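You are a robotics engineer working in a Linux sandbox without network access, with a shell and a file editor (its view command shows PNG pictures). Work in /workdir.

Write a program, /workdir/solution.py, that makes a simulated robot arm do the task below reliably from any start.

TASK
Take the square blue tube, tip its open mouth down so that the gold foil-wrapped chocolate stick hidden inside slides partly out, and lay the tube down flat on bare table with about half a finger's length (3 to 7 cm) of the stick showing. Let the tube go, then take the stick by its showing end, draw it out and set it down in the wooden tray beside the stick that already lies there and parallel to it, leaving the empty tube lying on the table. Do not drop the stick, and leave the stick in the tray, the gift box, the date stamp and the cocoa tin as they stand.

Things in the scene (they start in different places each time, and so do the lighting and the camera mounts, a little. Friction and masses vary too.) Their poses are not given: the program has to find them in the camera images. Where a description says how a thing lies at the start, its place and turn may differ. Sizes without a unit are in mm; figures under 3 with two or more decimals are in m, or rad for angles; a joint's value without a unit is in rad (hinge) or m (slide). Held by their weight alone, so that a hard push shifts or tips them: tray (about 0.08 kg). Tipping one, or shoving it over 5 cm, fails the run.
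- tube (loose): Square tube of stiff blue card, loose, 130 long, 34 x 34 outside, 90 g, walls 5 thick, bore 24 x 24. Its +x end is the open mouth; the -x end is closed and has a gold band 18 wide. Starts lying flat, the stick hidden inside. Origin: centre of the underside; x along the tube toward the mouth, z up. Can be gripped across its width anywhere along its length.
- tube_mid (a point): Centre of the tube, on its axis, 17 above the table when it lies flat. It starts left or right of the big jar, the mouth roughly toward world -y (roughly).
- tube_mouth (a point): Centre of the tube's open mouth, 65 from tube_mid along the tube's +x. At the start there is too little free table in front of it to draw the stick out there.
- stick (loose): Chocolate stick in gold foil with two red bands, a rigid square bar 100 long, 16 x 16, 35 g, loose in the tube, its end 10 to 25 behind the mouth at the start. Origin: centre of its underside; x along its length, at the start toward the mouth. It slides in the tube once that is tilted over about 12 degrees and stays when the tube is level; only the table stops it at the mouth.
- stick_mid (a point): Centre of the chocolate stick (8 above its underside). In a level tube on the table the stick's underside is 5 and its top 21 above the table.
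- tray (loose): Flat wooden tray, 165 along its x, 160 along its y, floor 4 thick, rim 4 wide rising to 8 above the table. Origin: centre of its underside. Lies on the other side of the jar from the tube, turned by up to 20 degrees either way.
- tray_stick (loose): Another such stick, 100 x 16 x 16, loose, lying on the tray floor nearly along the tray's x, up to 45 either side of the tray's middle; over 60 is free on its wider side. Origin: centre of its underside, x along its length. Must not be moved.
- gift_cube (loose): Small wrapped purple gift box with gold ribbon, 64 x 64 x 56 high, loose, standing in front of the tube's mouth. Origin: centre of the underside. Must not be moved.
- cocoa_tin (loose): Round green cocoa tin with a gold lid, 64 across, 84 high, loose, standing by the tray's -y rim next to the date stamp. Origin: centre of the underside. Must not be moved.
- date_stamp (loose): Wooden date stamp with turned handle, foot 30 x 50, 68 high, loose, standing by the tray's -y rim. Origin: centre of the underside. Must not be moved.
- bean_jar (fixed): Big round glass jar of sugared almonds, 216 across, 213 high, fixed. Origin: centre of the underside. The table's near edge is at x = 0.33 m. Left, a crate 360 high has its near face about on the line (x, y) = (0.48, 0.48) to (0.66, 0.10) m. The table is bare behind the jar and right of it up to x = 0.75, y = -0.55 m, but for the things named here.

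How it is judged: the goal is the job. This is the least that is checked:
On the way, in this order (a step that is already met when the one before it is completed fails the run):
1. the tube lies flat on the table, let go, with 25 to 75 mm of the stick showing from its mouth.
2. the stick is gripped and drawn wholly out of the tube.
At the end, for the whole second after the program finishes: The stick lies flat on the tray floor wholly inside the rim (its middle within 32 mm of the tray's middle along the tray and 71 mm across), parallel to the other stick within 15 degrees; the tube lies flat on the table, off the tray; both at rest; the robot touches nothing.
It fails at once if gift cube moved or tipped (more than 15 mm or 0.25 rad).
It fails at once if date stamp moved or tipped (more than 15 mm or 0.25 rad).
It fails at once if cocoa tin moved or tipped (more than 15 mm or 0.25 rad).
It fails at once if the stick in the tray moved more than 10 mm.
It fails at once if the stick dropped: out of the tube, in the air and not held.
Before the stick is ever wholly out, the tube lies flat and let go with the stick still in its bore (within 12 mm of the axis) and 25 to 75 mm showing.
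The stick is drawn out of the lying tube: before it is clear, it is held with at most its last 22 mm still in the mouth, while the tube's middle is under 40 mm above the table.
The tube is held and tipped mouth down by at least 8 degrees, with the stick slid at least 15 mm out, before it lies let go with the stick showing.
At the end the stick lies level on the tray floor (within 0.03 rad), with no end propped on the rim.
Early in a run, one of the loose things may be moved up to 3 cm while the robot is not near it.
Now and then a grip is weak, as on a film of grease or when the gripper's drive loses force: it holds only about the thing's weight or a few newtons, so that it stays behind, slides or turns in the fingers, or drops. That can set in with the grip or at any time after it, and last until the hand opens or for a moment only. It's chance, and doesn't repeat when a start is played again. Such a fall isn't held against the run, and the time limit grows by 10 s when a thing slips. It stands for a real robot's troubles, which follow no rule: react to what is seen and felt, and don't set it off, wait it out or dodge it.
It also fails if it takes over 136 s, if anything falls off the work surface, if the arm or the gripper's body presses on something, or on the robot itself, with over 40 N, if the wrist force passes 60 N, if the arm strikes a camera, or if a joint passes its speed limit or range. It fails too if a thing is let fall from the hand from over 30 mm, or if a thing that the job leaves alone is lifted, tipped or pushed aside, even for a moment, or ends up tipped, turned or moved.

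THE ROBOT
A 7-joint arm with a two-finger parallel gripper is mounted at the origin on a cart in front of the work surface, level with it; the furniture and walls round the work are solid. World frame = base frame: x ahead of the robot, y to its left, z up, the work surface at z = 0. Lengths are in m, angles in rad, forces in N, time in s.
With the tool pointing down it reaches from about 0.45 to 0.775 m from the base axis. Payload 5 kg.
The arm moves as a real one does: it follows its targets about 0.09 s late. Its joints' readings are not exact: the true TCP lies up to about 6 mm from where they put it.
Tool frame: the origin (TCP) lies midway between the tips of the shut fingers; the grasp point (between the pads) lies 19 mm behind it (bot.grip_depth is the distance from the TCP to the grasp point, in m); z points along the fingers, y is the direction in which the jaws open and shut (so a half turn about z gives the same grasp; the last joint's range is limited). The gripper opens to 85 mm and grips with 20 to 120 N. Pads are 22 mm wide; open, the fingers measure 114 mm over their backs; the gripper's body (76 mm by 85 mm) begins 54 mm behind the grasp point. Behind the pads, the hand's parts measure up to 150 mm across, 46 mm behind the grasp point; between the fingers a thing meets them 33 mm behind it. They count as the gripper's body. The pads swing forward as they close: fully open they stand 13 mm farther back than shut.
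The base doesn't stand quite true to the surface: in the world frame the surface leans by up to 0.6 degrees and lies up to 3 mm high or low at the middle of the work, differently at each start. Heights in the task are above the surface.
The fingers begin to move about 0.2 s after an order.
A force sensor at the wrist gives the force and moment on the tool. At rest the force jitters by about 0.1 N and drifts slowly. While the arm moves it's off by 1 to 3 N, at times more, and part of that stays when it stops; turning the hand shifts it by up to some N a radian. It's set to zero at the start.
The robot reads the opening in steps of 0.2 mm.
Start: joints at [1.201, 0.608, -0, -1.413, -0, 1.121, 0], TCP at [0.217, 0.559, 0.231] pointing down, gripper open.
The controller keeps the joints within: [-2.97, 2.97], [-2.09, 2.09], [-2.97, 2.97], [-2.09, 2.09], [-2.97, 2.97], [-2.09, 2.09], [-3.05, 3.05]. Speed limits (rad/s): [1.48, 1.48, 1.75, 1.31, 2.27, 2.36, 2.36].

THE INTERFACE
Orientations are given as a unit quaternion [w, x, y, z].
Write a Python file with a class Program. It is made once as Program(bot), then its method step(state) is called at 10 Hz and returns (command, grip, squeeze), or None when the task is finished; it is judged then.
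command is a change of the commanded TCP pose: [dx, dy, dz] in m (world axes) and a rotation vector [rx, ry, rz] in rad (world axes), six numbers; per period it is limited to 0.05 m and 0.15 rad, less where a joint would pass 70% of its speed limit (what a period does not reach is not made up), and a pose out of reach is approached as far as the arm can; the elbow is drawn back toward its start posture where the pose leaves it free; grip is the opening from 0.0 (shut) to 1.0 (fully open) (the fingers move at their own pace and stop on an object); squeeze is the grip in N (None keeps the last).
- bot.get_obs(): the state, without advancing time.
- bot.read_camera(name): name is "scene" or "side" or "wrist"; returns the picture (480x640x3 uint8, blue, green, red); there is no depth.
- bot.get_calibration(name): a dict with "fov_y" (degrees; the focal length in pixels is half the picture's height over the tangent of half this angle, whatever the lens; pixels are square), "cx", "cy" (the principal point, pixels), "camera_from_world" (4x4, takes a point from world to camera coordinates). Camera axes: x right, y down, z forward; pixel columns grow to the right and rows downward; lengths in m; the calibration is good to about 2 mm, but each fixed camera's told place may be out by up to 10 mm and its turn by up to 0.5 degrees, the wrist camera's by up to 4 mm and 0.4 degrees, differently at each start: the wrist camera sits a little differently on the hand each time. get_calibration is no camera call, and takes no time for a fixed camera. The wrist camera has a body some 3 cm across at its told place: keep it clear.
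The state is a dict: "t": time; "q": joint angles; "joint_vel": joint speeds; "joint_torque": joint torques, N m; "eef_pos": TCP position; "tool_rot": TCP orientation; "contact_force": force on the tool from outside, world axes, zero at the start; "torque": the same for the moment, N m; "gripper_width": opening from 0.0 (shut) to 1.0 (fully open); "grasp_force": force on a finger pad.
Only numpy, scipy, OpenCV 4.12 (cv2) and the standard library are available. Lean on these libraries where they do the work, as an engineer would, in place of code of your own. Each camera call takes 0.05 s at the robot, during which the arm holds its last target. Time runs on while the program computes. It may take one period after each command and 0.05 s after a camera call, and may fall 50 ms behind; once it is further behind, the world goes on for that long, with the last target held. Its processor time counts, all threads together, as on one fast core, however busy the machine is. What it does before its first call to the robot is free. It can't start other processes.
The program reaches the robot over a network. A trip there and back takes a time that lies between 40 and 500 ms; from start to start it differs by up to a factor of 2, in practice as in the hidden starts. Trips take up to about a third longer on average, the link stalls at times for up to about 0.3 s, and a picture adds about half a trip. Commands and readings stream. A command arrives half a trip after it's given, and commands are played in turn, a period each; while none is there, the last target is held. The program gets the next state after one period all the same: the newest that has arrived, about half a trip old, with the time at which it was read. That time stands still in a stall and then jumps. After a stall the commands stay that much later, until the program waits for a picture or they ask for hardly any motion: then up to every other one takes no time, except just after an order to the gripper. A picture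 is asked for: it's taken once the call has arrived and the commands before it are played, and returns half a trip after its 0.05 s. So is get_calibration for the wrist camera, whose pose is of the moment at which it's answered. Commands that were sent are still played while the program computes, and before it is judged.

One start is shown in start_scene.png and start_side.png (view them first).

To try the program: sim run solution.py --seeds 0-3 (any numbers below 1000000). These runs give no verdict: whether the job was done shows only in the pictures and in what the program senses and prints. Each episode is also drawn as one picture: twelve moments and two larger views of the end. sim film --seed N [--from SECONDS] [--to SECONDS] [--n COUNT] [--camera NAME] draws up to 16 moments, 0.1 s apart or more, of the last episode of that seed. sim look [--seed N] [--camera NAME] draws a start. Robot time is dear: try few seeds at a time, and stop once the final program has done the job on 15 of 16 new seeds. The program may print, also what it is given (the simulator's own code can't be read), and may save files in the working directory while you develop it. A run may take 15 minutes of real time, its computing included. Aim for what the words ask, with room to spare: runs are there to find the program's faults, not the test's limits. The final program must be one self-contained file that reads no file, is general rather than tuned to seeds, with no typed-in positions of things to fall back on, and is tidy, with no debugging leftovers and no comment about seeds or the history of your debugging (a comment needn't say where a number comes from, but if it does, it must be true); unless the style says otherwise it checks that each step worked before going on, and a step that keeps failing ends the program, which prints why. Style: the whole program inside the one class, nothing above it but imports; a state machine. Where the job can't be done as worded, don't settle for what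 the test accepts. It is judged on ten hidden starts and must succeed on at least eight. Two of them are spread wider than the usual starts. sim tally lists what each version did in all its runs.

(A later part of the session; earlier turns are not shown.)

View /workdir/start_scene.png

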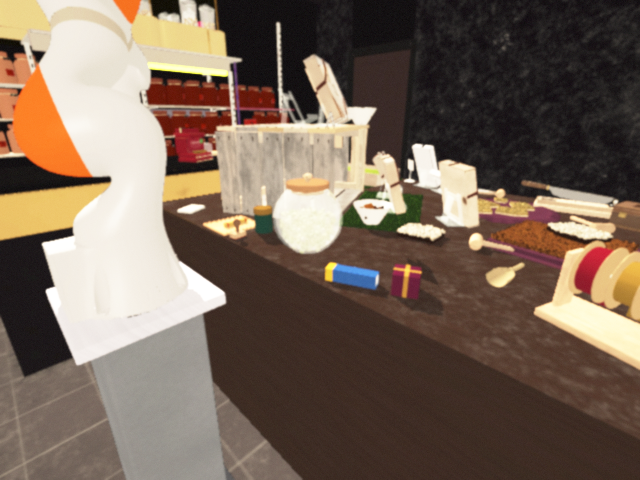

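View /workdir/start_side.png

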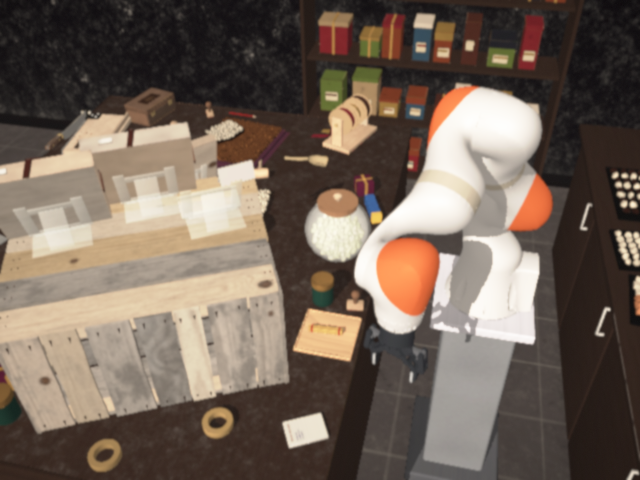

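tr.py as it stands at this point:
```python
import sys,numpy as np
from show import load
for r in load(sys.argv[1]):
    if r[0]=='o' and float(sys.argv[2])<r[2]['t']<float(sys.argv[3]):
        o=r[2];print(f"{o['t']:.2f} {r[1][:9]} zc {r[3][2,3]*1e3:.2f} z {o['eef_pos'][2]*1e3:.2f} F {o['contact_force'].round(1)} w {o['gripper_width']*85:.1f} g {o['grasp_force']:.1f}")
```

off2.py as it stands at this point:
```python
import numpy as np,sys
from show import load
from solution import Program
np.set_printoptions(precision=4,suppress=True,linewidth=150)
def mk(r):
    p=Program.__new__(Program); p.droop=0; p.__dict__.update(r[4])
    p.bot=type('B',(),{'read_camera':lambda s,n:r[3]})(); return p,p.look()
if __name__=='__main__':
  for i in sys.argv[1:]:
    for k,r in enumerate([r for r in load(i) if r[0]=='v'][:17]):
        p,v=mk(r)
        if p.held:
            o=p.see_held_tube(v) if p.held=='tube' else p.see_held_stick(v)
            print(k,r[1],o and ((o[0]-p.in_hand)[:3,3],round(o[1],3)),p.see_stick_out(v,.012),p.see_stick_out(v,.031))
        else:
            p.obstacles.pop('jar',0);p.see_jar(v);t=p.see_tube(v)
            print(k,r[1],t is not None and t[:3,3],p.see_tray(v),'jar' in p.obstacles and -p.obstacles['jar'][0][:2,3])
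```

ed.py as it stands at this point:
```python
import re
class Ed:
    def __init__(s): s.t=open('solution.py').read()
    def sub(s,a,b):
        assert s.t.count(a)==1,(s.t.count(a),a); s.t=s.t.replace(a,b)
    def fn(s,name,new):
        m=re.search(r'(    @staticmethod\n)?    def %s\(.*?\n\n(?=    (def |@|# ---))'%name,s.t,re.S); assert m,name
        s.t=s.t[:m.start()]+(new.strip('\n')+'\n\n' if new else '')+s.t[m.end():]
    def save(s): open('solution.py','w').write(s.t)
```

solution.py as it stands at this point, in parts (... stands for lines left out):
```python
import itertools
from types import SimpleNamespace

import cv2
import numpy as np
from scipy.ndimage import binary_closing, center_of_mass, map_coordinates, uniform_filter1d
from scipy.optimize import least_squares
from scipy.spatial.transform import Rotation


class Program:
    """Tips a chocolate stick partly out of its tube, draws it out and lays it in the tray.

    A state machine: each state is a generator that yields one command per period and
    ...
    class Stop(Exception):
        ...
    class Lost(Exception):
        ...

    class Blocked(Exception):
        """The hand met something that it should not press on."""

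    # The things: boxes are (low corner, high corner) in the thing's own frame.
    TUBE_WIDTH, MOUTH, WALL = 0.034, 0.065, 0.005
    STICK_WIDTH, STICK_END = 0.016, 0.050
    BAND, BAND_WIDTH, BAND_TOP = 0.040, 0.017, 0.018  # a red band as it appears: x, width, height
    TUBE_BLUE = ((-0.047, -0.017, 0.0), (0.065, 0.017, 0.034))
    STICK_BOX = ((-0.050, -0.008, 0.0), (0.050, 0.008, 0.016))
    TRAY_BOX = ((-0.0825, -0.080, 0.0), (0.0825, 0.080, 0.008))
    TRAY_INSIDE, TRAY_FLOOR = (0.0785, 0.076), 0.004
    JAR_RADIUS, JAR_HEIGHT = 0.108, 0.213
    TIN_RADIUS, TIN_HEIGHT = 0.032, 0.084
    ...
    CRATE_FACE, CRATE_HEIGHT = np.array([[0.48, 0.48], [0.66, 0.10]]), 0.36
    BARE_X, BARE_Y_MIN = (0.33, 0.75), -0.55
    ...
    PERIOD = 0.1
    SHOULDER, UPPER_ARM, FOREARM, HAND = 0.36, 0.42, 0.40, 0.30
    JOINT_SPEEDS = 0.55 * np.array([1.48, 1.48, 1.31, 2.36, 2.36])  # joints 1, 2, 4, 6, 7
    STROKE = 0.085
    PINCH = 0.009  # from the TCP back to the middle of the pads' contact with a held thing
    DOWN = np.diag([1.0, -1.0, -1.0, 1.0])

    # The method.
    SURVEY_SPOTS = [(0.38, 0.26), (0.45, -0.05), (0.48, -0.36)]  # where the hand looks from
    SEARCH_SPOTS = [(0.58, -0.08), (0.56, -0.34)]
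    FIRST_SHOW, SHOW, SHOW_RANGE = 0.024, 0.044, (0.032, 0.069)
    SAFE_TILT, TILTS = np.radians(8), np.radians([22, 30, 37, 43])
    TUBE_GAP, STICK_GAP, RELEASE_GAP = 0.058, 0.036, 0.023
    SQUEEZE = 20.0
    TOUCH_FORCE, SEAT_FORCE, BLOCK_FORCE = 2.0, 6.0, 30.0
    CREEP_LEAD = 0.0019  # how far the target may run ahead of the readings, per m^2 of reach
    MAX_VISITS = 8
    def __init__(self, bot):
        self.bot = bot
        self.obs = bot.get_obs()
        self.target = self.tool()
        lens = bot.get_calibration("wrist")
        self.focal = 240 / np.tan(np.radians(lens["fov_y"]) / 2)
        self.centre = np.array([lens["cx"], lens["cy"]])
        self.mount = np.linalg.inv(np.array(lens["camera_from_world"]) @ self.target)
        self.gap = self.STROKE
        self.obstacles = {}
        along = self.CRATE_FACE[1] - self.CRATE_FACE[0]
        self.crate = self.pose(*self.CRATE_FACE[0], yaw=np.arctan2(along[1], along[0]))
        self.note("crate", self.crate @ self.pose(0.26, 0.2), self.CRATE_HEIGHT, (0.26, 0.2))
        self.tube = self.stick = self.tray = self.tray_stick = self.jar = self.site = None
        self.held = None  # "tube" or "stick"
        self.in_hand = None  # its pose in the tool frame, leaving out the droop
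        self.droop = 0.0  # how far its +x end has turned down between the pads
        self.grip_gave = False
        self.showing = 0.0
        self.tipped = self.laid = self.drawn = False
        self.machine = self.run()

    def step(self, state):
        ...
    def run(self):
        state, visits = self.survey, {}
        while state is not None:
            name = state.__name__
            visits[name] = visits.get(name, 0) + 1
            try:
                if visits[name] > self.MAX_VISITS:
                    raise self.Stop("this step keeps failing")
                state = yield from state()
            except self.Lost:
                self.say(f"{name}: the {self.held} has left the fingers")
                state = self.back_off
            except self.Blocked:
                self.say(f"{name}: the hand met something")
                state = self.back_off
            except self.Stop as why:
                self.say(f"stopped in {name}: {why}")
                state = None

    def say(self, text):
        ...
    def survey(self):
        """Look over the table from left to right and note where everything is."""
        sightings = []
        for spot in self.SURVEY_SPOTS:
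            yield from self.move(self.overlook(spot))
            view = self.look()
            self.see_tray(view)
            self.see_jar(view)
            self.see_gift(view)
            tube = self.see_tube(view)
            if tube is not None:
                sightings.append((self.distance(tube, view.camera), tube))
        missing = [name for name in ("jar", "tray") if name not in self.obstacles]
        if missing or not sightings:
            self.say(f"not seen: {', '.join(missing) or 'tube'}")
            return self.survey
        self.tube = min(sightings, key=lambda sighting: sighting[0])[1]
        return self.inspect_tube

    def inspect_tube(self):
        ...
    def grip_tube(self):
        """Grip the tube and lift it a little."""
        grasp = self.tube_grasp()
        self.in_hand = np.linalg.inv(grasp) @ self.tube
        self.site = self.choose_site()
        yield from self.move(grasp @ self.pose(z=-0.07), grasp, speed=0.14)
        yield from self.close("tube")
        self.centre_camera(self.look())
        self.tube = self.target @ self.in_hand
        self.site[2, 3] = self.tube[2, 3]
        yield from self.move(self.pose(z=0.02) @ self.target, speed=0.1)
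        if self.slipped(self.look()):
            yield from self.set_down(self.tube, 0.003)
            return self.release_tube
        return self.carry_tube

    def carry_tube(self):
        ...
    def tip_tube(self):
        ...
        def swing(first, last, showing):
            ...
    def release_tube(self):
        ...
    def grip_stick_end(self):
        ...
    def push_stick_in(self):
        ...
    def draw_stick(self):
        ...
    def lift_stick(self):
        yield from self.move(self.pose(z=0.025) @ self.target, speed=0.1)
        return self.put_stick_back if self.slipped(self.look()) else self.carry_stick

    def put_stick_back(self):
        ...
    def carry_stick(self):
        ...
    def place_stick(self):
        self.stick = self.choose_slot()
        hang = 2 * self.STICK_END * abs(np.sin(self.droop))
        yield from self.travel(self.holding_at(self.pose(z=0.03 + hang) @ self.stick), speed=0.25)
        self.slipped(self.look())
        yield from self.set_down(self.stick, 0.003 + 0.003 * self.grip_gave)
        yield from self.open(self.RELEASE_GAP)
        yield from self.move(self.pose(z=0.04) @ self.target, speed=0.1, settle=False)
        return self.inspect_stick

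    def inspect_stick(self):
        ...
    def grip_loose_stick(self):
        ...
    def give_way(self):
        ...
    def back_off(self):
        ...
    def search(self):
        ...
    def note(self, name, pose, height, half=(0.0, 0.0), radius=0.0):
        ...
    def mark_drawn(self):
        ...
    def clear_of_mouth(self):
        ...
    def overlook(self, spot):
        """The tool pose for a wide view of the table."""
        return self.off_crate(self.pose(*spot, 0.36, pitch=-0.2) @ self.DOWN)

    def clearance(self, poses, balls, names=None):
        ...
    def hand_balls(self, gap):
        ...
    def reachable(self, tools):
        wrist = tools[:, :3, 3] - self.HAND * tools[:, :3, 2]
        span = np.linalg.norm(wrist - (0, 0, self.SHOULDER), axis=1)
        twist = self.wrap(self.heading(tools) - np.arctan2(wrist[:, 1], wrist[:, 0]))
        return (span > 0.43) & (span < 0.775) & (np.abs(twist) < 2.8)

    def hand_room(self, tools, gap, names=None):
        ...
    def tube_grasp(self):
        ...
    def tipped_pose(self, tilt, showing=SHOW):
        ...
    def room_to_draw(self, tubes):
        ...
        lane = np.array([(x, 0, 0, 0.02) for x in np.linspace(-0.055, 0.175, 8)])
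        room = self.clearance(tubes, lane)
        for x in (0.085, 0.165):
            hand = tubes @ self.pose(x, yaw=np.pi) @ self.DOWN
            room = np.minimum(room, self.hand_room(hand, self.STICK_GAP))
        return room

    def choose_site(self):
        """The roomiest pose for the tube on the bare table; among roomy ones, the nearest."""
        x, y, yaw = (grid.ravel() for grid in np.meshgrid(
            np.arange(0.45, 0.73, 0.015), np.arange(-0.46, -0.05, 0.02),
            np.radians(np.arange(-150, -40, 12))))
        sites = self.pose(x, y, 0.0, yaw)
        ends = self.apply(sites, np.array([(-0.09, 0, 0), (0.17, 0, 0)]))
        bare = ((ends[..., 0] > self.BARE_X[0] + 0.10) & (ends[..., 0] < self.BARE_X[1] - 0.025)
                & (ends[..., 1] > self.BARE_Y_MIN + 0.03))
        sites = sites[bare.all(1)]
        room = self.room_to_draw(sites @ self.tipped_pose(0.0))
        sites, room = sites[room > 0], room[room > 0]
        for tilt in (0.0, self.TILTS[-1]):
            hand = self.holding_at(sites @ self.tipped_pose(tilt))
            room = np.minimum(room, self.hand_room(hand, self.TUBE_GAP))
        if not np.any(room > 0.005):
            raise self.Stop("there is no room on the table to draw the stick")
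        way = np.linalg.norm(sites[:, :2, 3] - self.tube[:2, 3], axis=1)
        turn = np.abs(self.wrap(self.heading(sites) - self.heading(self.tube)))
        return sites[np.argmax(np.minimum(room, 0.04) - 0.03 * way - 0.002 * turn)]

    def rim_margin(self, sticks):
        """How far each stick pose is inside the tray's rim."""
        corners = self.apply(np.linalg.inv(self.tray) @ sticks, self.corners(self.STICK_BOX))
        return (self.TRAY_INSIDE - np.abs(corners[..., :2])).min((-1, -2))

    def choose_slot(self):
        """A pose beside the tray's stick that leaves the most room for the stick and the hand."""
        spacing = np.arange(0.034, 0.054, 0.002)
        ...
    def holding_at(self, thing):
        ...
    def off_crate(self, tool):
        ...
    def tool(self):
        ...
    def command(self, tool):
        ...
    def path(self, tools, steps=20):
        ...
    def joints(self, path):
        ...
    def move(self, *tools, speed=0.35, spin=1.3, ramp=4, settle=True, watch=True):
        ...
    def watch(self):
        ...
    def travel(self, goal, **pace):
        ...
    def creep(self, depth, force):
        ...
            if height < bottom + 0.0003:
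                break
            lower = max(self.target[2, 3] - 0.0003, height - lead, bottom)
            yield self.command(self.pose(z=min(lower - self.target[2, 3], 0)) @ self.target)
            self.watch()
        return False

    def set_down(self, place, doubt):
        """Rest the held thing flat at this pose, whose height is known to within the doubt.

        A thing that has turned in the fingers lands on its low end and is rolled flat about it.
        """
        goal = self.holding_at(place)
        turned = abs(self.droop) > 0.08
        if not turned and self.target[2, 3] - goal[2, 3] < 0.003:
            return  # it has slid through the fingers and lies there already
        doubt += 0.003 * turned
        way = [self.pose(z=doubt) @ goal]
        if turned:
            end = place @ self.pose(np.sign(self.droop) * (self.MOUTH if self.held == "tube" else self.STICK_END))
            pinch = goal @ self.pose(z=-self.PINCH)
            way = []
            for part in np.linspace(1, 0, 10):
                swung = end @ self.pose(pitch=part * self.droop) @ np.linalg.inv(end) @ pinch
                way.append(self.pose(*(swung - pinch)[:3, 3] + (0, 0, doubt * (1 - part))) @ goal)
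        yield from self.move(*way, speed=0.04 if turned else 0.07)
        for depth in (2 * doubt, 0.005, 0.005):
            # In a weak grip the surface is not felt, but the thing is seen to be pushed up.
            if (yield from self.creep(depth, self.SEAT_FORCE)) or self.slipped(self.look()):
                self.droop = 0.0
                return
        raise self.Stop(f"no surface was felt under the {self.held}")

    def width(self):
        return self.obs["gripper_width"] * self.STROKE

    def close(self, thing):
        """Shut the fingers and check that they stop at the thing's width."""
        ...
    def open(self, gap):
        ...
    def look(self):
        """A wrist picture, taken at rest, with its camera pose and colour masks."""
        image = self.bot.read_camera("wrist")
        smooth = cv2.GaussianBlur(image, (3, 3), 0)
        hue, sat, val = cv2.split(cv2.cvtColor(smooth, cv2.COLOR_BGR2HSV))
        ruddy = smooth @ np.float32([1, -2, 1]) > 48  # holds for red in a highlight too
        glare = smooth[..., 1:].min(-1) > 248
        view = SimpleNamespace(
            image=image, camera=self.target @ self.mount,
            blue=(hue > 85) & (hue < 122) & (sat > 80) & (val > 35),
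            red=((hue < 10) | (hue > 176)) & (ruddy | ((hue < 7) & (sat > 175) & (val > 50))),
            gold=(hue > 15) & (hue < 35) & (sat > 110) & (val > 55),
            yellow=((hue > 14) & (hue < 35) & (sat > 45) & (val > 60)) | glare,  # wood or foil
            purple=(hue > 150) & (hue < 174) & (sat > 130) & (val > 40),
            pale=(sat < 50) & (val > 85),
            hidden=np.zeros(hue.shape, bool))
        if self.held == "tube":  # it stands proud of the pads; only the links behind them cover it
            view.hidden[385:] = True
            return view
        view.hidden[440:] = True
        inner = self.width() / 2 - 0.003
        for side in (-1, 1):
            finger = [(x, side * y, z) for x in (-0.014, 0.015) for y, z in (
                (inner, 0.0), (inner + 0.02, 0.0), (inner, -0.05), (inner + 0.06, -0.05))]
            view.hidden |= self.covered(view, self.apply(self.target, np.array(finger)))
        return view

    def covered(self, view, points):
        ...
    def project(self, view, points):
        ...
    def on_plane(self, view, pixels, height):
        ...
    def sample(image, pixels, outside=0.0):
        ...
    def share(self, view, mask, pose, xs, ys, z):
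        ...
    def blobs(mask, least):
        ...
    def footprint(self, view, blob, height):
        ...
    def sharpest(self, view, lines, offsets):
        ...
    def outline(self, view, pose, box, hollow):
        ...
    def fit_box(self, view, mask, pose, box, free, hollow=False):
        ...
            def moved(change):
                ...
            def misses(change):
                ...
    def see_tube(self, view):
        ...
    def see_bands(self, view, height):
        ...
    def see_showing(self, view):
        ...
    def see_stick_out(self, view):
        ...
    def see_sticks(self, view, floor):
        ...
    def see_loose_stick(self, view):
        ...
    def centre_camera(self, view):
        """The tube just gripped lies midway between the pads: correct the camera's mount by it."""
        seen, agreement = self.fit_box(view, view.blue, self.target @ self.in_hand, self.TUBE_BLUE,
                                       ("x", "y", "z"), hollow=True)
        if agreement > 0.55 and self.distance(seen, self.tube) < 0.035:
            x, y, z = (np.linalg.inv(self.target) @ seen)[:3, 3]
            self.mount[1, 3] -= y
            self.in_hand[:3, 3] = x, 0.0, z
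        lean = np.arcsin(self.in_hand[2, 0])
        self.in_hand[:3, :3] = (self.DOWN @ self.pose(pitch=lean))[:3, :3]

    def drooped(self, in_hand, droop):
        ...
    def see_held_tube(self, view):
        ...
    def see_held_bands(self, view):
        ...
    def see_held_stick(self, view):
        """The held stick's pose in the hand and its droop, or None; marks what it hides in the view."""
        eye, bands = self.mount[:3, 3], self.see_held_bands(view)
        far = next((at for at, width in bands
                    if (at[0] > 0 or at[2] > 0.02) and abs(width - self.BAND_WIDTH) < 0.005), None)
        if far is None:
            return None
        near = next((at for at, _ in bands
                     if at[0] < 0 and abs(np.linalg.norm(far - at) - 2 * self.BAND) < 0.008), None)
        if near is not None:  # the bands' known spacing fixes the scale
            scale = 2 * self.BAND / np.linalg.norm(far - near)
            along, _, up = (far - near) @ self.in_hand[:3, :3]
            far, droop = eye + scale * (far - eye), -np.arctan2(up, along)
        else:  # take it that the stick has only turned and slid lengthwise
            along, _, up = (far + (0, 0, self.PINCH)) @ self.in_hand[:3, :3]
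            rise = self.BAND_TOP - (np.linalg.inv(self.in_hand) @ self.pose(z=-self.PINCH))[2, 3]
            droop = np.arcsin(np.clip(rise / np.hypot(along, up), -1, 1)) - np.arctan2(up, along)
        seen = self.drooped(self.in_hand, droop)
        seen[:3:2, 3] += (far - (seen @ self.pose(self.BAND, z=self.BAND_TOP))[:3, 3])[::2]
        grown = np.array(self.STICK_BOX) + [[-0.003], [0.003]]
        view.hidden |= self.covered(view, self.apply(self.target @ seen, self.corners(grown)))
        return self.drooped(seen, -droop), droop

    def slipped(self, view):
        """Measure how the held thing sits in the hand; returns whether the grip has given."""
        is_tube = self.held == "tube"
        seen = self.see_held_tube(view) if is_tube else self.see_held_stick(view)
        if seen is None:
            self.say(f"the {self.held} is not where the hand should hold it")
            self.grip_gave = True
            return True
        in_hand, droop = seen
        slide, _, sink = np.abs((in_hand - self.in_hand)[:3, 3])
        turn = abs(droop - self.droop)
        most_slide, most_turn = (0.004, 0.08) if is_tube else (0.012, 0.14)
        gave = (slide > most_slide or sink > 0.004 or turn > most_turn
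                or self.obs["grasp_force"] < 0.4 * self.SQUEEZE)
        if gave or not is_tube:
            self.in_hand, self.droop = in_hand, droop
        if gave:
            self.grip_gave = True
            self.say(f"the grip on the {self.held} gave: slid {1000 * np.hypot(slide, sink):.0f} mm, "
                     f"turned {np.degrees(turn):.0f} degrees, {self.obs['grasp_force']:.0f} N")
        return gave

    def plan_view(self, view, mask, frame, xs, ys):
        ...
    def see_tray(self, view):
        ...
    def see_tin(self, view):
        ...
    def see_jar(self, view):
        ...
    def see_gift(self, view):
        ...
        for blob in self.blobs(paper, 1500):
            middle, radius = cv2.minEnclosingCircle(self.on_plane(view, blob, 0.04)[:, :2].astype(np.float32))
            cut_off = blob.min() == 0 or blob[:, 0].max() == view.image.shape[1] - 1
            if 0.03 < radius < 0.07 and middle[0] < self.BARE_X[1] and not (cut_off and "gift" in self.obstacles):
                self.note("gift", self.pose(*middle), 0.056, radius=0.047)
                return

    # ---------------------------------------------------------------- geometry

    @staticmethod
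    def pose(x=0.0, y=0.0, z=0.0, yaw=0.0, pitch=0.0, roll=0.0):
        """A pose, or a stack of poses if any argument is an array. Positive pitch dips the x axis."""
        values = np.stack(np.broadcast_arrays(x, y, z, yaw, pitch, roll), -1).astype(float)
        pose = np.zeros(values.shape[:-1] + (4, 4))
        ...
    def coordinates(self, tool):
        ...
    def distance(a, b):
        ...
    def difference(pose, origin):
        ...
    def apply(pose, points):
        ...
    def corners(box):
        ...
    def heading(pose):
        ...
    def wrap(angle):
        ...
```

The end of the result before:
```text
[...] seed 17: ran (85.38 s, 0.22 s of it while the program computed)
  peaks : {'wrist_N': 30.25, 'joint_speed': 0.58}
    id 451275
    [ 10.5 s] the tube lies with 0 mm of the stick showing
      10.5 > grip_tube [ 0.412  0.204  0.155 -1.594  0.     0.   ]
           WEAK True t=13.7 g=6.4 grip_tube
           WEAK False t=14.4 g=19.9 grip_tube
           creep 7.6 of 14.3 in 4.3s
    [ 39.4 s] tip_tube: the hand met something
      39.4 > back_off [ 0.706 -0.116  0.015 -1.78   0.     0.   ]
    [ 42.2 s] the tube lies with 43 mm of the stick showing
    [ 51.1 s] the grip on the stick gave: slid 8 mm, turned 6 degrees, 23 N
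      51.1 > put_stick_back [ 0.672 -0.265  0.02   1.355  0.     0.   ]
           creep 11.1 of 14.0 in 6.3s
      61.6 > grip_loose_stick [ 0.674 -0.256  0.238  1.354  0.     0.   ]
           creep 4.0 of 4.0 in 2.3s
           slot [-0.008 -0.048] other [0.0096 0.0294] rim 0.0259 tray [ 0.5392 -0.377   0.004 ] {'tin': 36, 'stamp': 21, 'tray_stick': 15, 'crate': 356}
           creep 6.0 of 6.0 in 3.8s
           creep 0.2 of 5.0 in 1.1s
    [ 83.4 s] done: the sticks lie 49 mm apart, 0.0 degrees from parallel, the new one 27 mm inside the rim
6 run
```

```bash
cd /workdir; grep "'tray'\|held \[\|^seed" log.txt | cut -c1-200| head -60; python3 tr.py 451275 38.3 40; python3 - <<'E'
from off2 import *
import cv2
V=[r for r in load('460809') if r[0]=='v']; p,v=mk(V[-1])
print({k:np.linalg.inv(o[0])[:2,3].round(3).tolist() for k,o in p.obstacles.items()},p.coordinates(p.tube_grasp()))
ims=[V[0][3],V[2][3],V[3][3]]
r=[r for r in load('452702') if r[0]=='v' and abs(r[2]['t']-48.5)<.2][0];p,v=mk(r);print(p.see_held_bands(v));im=r[3].copy();im[v.red]=(0,255,0);ims.append(im)
ims+=[r[3] for r in load('452648') if r[0]=='v' and r[1]in('carry_stick','place_stick')]
ims+=[r[3] for r in load('451275') if r[0]=='v' and r[1]in('draw_stick',)][:1]+[r[3] for r in load('451275') if r[0]=='v' and r[1]in('inspect_tube',)][1:2]+[r[3] for r in load('458387') if r[0]=='v' and r[1]in('draw_stick',)][:1]
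cv2.imwrite('m.png',np.vstack([np.hstack(ims[j:j+3]) for j in (0,3,6)]))
E
```

View /workdir/m.png

```text
seed 12: ran (97.12 s, 0.25 s of it while the program computed)
         {'tray': [0.437, 0.257], 'tin': [0.457, 0.109], 'jar': [0.485, -0.091], 'gift': [0.401, -0.595]} site [ 0.525  -0.36    0.     -1.9897] [0.0244]
           held [0.1, -0.0, 0.3, -0.007] 20.2
           held [0.0, -0.0, 0.1, 0.0] 20.1
           held [0.1, 0.0, 0.1, -0.002] 21.0
           held [0.2, -0.0, 0.3, -0.002] 20.1
           held [3.4, 0.0, -0.7, -0.01] 23.2
           held [-1.7, 0.0, 6.2, 0.6] 22.3
           held [-0.0, 0.0, -0.4, 0.606] 22.3
seed 10: ran (85.44 s, 0.15 s of it while the program computed)
         {'gift': [0.394, 0.117], 'jar': [0.481, -0.091], 'tray': [0.573, -0.424], 'tin': [0.657, -0.542]} site [ 0.705  -0.12    0.     -1.7802] [0.0293]
           held [0.2, -0.0, 0.4, -0.011] 20.0
           held [0.2, 0.0, 0.5, -0.011] 20.0
           held [0.2, 0.0, 0.3, -0.011] 21.3
           held [0.3, 0.1, 0.2, -0.007] 20.1
           held [-3.5, 0.0, 5.3, -0.027] 23.3
           held [-0.1, 0.0, 2.1, -0.01] 21.3
           held [-0.0, 0.0, -0.3, -0.014] 21.3
           held [-0.3, 0.0, 0.4, -0.011] 21.3
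seed 14: ran (74.1 s, 0.24 s of it while the program computed)
         {'tray': [0.442, 0.238], 'tin': [0.521, 0.106], 'jar': [0.481, -0.095], 'gift': [0.531, -0.431]} site [ 0.675  -0.22    0.     -1.7802] [0.0272]
           held [-0.0, 0.0, -0.1, 0.003] 20.1
           held [-0.1, 0.0, -0.0, 0.001] 20.1
           held [-0.2, 0.0, -0.1, 0.008] 22.8
           held [0.1, 0.0, -0.1, 0.002] 20.1
           held [-2.3, 0.0, 0.5, 0.037] 23.4
           held [-0.0, 0.0, 0.0, 0.037] 23.4
           held [-0.1, 0.0, -0.3, 0.037] 23.4
           held [-0.1, 0.0, 0.2, 0.052] 23.4
seed 15: ran (12.99 s, 0.21 s of it while the program computed)
seed 16: ran (86.75 s, 0.27 s of it while the program computed)
         {'tray': [0.47, 0.225], 'tin': [0.552, 0.1], 'jar': [0.481, -0.095], 'gift': [0.538, -0.459]} site [ 0.66   -0.22    0.     -1.7802] [0.0342]
           held [1.4, -1.1, -1.0, -0.002] 20.8
           held [1.2, -1.2, -0.9, 0.01] 20.9
           held [1.4, -1.2, -0.5, -0.005] 22.4
           held [1.7, -1.2, -0.0, -0.013] 20.9
           held [-3.4, 0.0, -0.5, -0.001] 23.3
           held [-0.2, 0.0, 3.5, 0.023] 21.0
           held [0.1, 0.0, -0.5, 0.013] 21.0
           held [-0.2, 0.0, 0.1, 0.015] 21.0
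seed 17: ran (85.38 s, 0.22 s of it while the program computed)
         {'gift': [0.395, 0.101], 'jar': [0.485, -0.095], 'tray': [0.54, -0.375], 'tin': [0.599, -0.511]} site [ 0.705  -0.12    0.     -1.7802] [0.0214]
           held [-0.2, -0.0, -0.2, 0.012] 20.1
           held [-0.1, 0.0, -0.0, 0.002] 20.1
           held [-0.1, 0.0, -0.1, 0.003] 21.7
           held [-0.2, 0.0, -0.2, 0.01] 20.1
           held [-0.1, 0.0, -0.2, 0.011] 20.1
           held [6.5, 0.0, 4.7, -0.099] 23.4
           held [-0.4, 0.0, 3.2, -0.008] 20.9
           held [-0.6, 0.0, 1.4, 0.005] 20.9
           held [0.0, 0.0, -0.2, 0.007] 20.9
           held [0.2, 0.0, -0.1, 0.008] 20.9
seed 10 drawn, picture: /workdir/pics/film_40_10.png
seed 12 drawn, picture: /workdir/pics/film_40_12.png
seed 14 drawn, picture: /workdir/pics/film_40_14.png
seed 15 drawn, picture: /workdir/pics/film_40_15.png
seed 16 drawn, picture: /workdir/pics/film_40_16.png
seed 17 drawn, picture: /workdir/pics/film_40_17.png
38.38 tip_tube zc 17.19 z 25.59 F [ 0.5 -0.1 -0.7] w 33.5 g 20.1
38.50 tip_tube zc 16.04 z 23.36 F [-0.  -0.  -1.2] w 33.5 g 20.1
38.58 tip_tube zc 15.26 z 21.99 F [-0.  -0.3 -1.1] w 33.5 g 20.1
38.67 tip_tube zc 14.88 z 20.57 F [-0.   0.2 -1.3] w 33.5 g 20.1
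38.79 tip_tube zc 14.88 z 18.79 F [ 0.3 -0.3 -1.1] w 33.5 g 20.1
38.88 tip_tube zc 14.88 z 17.41 F [ 0.3 -0.1 -0.4] w 33.5 g 20.1
38.98 tip_tube zc 14.88 z 16.46 F [-5.7 -2.  14.1] w 33.5 g 22.0
39.08 tip_tube zc 14.88 z 16.10 F [-9.2 -3.5 23.1] w 33.5 g 23.2
39.18 tip_tube zc 14.88 z 15.87 F [-11.2  -3.6  27.5] w 33.5 g 23.9
39.26 tip_tube zc 14.88 z 15.83 F [-10.7  -3.3  27.8] w 33.5 g 23.9
39.35 back_off zc 14.88 z 15.81 F [-11.6  -2.7  27.7] w 33.5 g 24.0
39.48 back_off zc 14.88 z 15.81 F [-11.7  -2.7  28.1] w 33.5 g 24.0
39.49 back_off zc 14.88 z 15.81 F [-11.6  -2.9  28. ] w 33.5 g 24.0
39.66 back_off zc 14.88 z 15.81 F [-11.5  -2.8  28. ] w 33.5 g 24.0
39.79 back_off zc 14.88 z 15.81 F [-11.6  -2.8  28. ] w 33.5 g 24.0
39.89 back_off zc 14.88 z 15.81 F [-11.7  -3.   27.7] w 33.5 g 24.0
39.98 back_off zc 14.88 z 15.81 F [ 1.9 -1.3  3.4] w 34.1 g 0.5
{'crate': [0.772, 0.331], 'gift': [0.409, 0.108], 'tray': [0.579, -0.296], 'left_rim': [0.588, -0.218], 'right_rim': [0.569, -0.373], 'tray_stick': [0.582, -0.34], 'stamp': [0.564, -0.42], 'tin': [0.624, -0.442], 'jar': [0.481, -0.091]} [ 0.4833  0.1984  0.0071 -2.2095  0.      0.    ]
[(array([ 0.0651, -0.0085, -0.0214]), np.float64(0.011941105314357202)), (array([-0.0111, -0.0085, -0.0216]), np.float64(0.013465297134310644))]
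```

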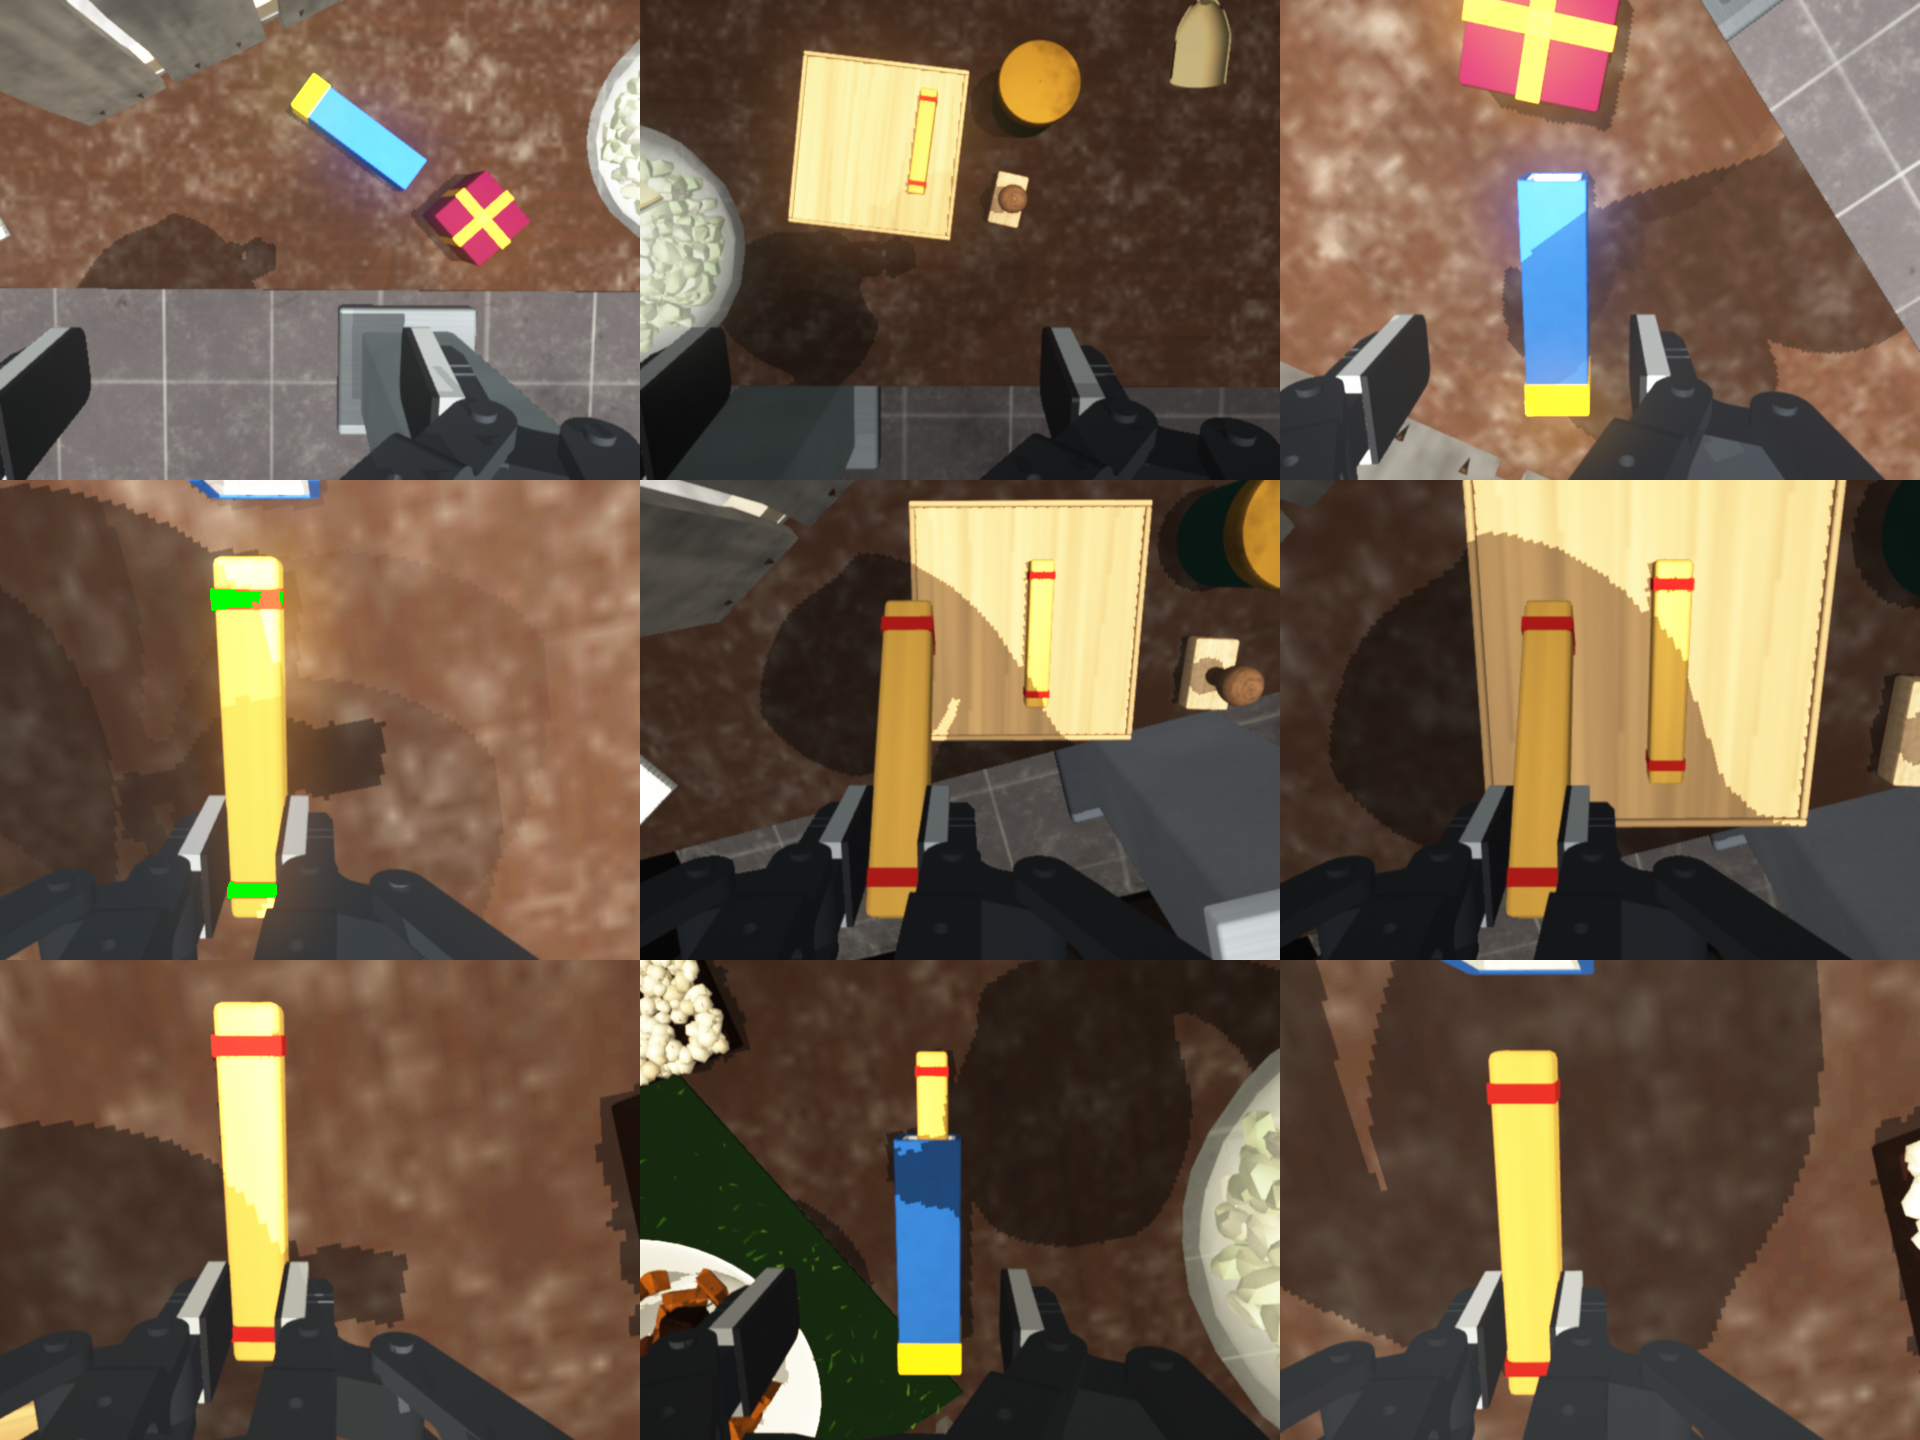

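```bash
cd /workdir; cat > e10.py <<'E'
from ed import Ed
e=Ed()
e.fn('choose_site','''
    def choose_site(self):
        """The roomiest pose for the tube on the bare table; among roomy ones, the nearest."""
        x, y, yaw = (grid.ravel() for grid in np.meshgrid(
            np.arange(0.39, 0.73, 0.015), np.arange(-0.48, 0.0, 0.02), np.radians(np.arange(0, 360, 10))))
        sites = self.pose(x, y, yaw=yaw)
        lanes = self.apply(sites, np.linspace((-0.085, 0, 0), (0.165, 0, 0), 9))[..., :2]
        edges = np.minimum(lanes[..., 0] - self.BARE_X[0] - 0.05, 0.01 + np.minimum(
            self.BARE_X[1] - lanes[..., 0], lanes[..., 1] - self.BARE_Y_MIN)).min(1)
        bare = (edges > 0) & ((lanes[..., 0] < self.BARE_X[1] - 0.02) & (lanes[..., 1] > self.BARE_Y_MIN + 0.02)).all(1)
        sites, lanes = sites[bare], lanes[bare]
        room = np.minimum(edges[bare], self.room_to_draw(sites @ self.tipped_pose(0.0)))
        sites, lanes, room = sites[room > 0], lanes[room > 0], room[room > 0]
        room = np.minimum(room, KDTree(self.mat).query(lanes)[0].min(1) - 0.02)
        for tilt in (0.0, self.TILTS[2]):
            hand = self.holding_at(sites @ self.tipped_pose(tilt))
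            room = np.minimum(room, self.hand_room(hand, self.TUBE_GAP))
        if not np.any(room > 0.003):
            raise self.Stop("there is no room on the table to draw the stick")
        way = np.linalg.norm(sites[:, :2, 3] - self.tube[:2, 3], axis=1)
        turn = np.abs(self.wrap(self.heading(sites) - self.heading(self.tube)))
        score = np.minimum(room, 0.04) + np.minimum(room, 0.02) - 0.03 * way - 0.003 * turn
        return sites[np.argmax(score - (room <= 0.003))]
'''.replace('''        edges = np.minimum(lanes[..., 0] - self.BARE_X[0] - 0.05, 0.01 + np.minimum(
            self.BARE_X[1] - lanes[..., 0], lanes[..., 1] - self.BARE_Y_MIN)).min(1)
        bare = (edges > 0) & ((lanes[..., 0] < self.BARE_X[1] - 0.02) & (lanes[..., 1] > self.BARE_Y_MIN + 0.02)).all(1)
''','''        (near, right), (far, _) = lanes.min(1).T, lanes.max(1).T
        edges = near - self.BARE_X[0] - 0.045
        bare = (edges > 0) & (far < self.BARE_X[1] - 0.02) & (right > self.BARE_Y_MIN + 0.02)
'''))
e.sub("from scipy.spatial.transform","from scipy.spatial import KDTree\nfrom scipy.spatial.transform")
e.sub("import itertools\n","import itertools\nfrom collections import Counter\n")
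e.sub("        self.held = None  #","        self.mat = np.zeros((0, 2))  # points on the edge of the green mat behind the bare table\n        self.held = None  #")
e.sub("            self.see_gift(view)\n","            self.see_gift(view)\n            self.see_mat(view)\n")
e.sub("    # ---------------------------------------------------------------- geometry",'''    def see_mat(self, view):
        for blob in self.blobs(view.green, 300):
            self.mat = np.vstack([self.mat, self.on_plane(view, blob[::4], 0.0)[:, :2]])

    # ---------------------------------------------------------------- geometry''')
e.sub("            pale=","            green=(hue > 36) & (hue < 66) & (sat > 70) & (val > 12),\n            pale=")
e.sub("0.36, pitch=-0.2)","0.36, pitch=-0.26)")
e.sub("[(0.38, 0.26), (0.45, -0.05), (0.48, -0.36)]","[(0.38, 0.26), (0.49, -0.05), (0.48, -0.38)]")
e.sub("(span < 0.775)","(span < 0.785)")
e.sub('''        ruddy = smooth @ np.float32([1, -2, 1]) > 48  # holds for red in a highlight too
''','''        ruddy = (smooth @ np.float32([1, -2, 1]) > 48) | (smooth @ np.float32([0, -1, 1]) > 90)
''')
e.sub("red=((hue < 10) | (hue > 176))","red=((hue < 14) | (hue > 176))")
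e.sub("abs(width - self.BAND_WIDTH) < 0.005","0.009 < width < 0.022")
e.sub("0.040, 0.017, 0.018  #","0.040, 0.017, 0.017  #")
e.sub("sink > 0.004 ","sink > 0.0045 ")
e.sub("0.003 + 0.003 * self.grip_gave","0.0035")
e.fn('set_down','''
    def set_down(self, place, doubt):
        """Rest the held thing flat at this pose, whose height is known to within the doubt."""
        if abs(self.droop) > 0.15:
            yield from self.roll_flat(place, doubt + 0.006)
            self.slipped(self.look())
        elif self.target[2, 3] - self.holding_at(place)[2, 3] < 0.003:
            return  # it has slid through the fingers and lies there already
        yield from self.move(self.pose(z=doubt) @ self.holding_at(place), speed=0.06)
        for depth in (2 * doubt, 0.005, 0.005):
            # In a weak grip the surface is not felt, but the thing is seen to be pushed up.
            if (yield from self.creep(depth, self.SEAT_FORCE)) or self.slipped(self.look()):
                return
        raise self.Stop(f"no surface was felt under the {self.held}")

    def roll_flat(self, place, short):
        """Land a thing that has turned in the fingers on its low end, and swing it nearly flat."""
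        goal = self.holding_at(place)
        end = place @ self.pose(np.sign(self.droop) * (self.MOUTH if self.held == "tube" else self.STICK_END))
        pinch = goal @ self.pose(z=-self.PINCH)
        arc = []
        for part in np.linspace(1, 0, 10):
            swung = end @ self.pose(pitch=part * self.droop) @ np.linalg.inv(end) @ pinch
            arc.append(self.pose(*(swung - pinch)[:3, 3] + (0, 0, short * (1 - 0.8 * part))) @ goal)
        yield from self.move(*arc, speed=0.04)
''')
e.sub("        state, visits = self.survey, {}\n","        state = self.survey\n")
e.sub("            visits[name] = visits.get(name, 0) + 1\n","            self.visits[name] += 1\n")
e.sub("if visits[name] >","if self.visits[name] >")
e.sub("        self.machine =","        self.visits = Counter()\n        self.machine =")
e.sub('''        return self.put_stick_back if self.slipped(self.look()) else self.carry_stick''','''        take_afresh = self.slipped(self.look()) and self.visits["put_stick_back"] < 3
        return self.put_stick_back if take_afresh else self.carry_stick''')
e.sub('("x", "y", "z"), hollow=True','("x", "y", "z", "yaw"), hollow=True')
e.sub("agreement > 0.55 and self.distance","agreement > 0.45 and self.distance")
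e.save()
E
python3 e10.py; cat > off5.py <<'E'
from off2 import *
import glob,time
for f in glob.glob('d/run_*'):
    i=f[6:-3];V=[r for r in load(i) if r[0]=='v']; out=[]
    for r in [r for r in V if r[4]['held']=='tube'][:5]:
        p,v=mk(r);fb=p.fit_box
        def g(*a,**k):
            o=fb(*a,**k);out.append(round(float(o[1]),2));return o
        p.fit_box=g
        p.see_held_tube(v) if out else p.centre_camera(v)
    p,v=mk(V[3]); p.tube=p.see_tube(v); p.mat=np.linspace((.712,0),(.81,-.21),50); p.in_hand=np.linalg.inv(p.tube_grasp())@p.tube
    t=time.process_time();s=p.choose_site()
    print(i,out,p.see_showing(v),p.tube[:2,3],p.tray[:2,3],p.coordinates(s@p.DOWN)[[0,1,3]],p.room_to_draw((s@p.tipped_pose(0))[None]),round(time.process_time()-t,2))
E
python3 off5.py
```

```text
445265 [0.85, 0.85, 0.88, 0.89, 0.87] 0.0 [ 0.5203 -0.2663] [0.4565 0.23  ] [ 0.675  -0.2    -1.5708] [0.0402] 0.74
436475 [0.98, 0.98, 0.98, 0.96, 0.98] 0.0 [0.4905 0.2436] [ 0.5389 -0.4484] [ 0.675  -0.18   -1.5708] [0.048] 0.72
460809 [] 0.0 [0.4955 0.2015] [ 0.5786 -0.2959] [ 0.405  -0.34   -1.5708] [0.018] 0.66
453168 [0.91, 0.91, 0.96, 0.96, 0.94] 0.0 [ 0.4852 -0.2973] [0.4415 0.2375] [ 0.66   -0.22   -1.5708] [0.0452] 0.65
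451275 [0.8, 0.75, 0.75, 0.74, 0.77] 0.0 [0.4119 0.2365] [ 0.5396 -0.3749] [ 0.69   -0.16   -1.5708] [0.0389] 0.71
459308 [0.75, 0.72, 0.76, 0.73, 0.72] 0.0 [ 0.5743 -0.334 ] [0.4559 0.2547] [ 0.555  -0.3    -2.4435] [0.0438] 0.76
457263 [0.96, 0.98, 0.98, 0.98, 0.94] 0.0 [ 0.5223 -0.3205] [0.4683 0.2112] [ 0.66   -0.24   -1.7453] [0.0459] 0.73
456250 [0.91, 0.96, 0.96, 0.77, 0.81] 0.0 [0.4645 0.3073] [ 0.488  -0.4085] [ 0.675  -0.2    -1.5708] [0.0534] 0.76
460060 [0.76, 0.74, 0.66, 0.66, 0.71] 0.0 [ 0.5183 -0.3044] [0.4445 0.2358] [ 0.42   -0.34   -1.5708] [0.0514] 0.75
458387 [0.75, 0.75, 0.77, 0.77, 0.75] 0.0 [0.4228 0.2541] [ 0.5735 -0.4244] [ 0.405  -0.32   -1.5708] [0.0391] 0.75
456314 [0.96, 0.96, 0.87, 0.91, 0.89] 0.0 [0.4722 0.3073] [ 0.4919 -0.3451] [ 0.69   -0.22   -1.7453] [0.0509] 0.7
452648 [0.82, 0.8, 0.8, 0.8, 0.8] 0.0 [ 0.4578 -0.4655] [0.4372 0.2567] [ 0.525  -0.36   -1.9199] [0.0463] 0.82
445810 [0.8, 0.8, 0.82, 0.96, 0.8] 0.0 [ 0.5052 -0.4191] [0.4307 0.2139] [ 0.6    -0.3    -1.5708] [0.0483] 0.88
451306 [0.96, 0.98, 0.98, 0.98, 0.98] 0.0 [ 0.4782 -0.3931] [0.4563 0.2456] [ 0.585  -0.3    -1.9199] [0.045] 0.78
448377 [0.96, 0.96, 0.98, 0.98, 0.98] 0.0 [0.4174 0.3124] [ 0.484  -0.2889] [ 0.675  -0.2    -1.5708] [0.0624] 0.7
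452702 [0.68, 0.55, 0.67, 0.74, 0.69] 0.0 [ 0.5609 -0.3238] [0.4702 0.2246] [ 0.675  -0.24   -1.7453] [0.045] 0.75
464765 [0.75, 0.75, 0.78, 0.76, 0.75] 0.0 [0.4046 0.2484] [ 0.5067 -0.3706] [ 0.675  -0.2    -1.5708] [0.0484] 0.66
```

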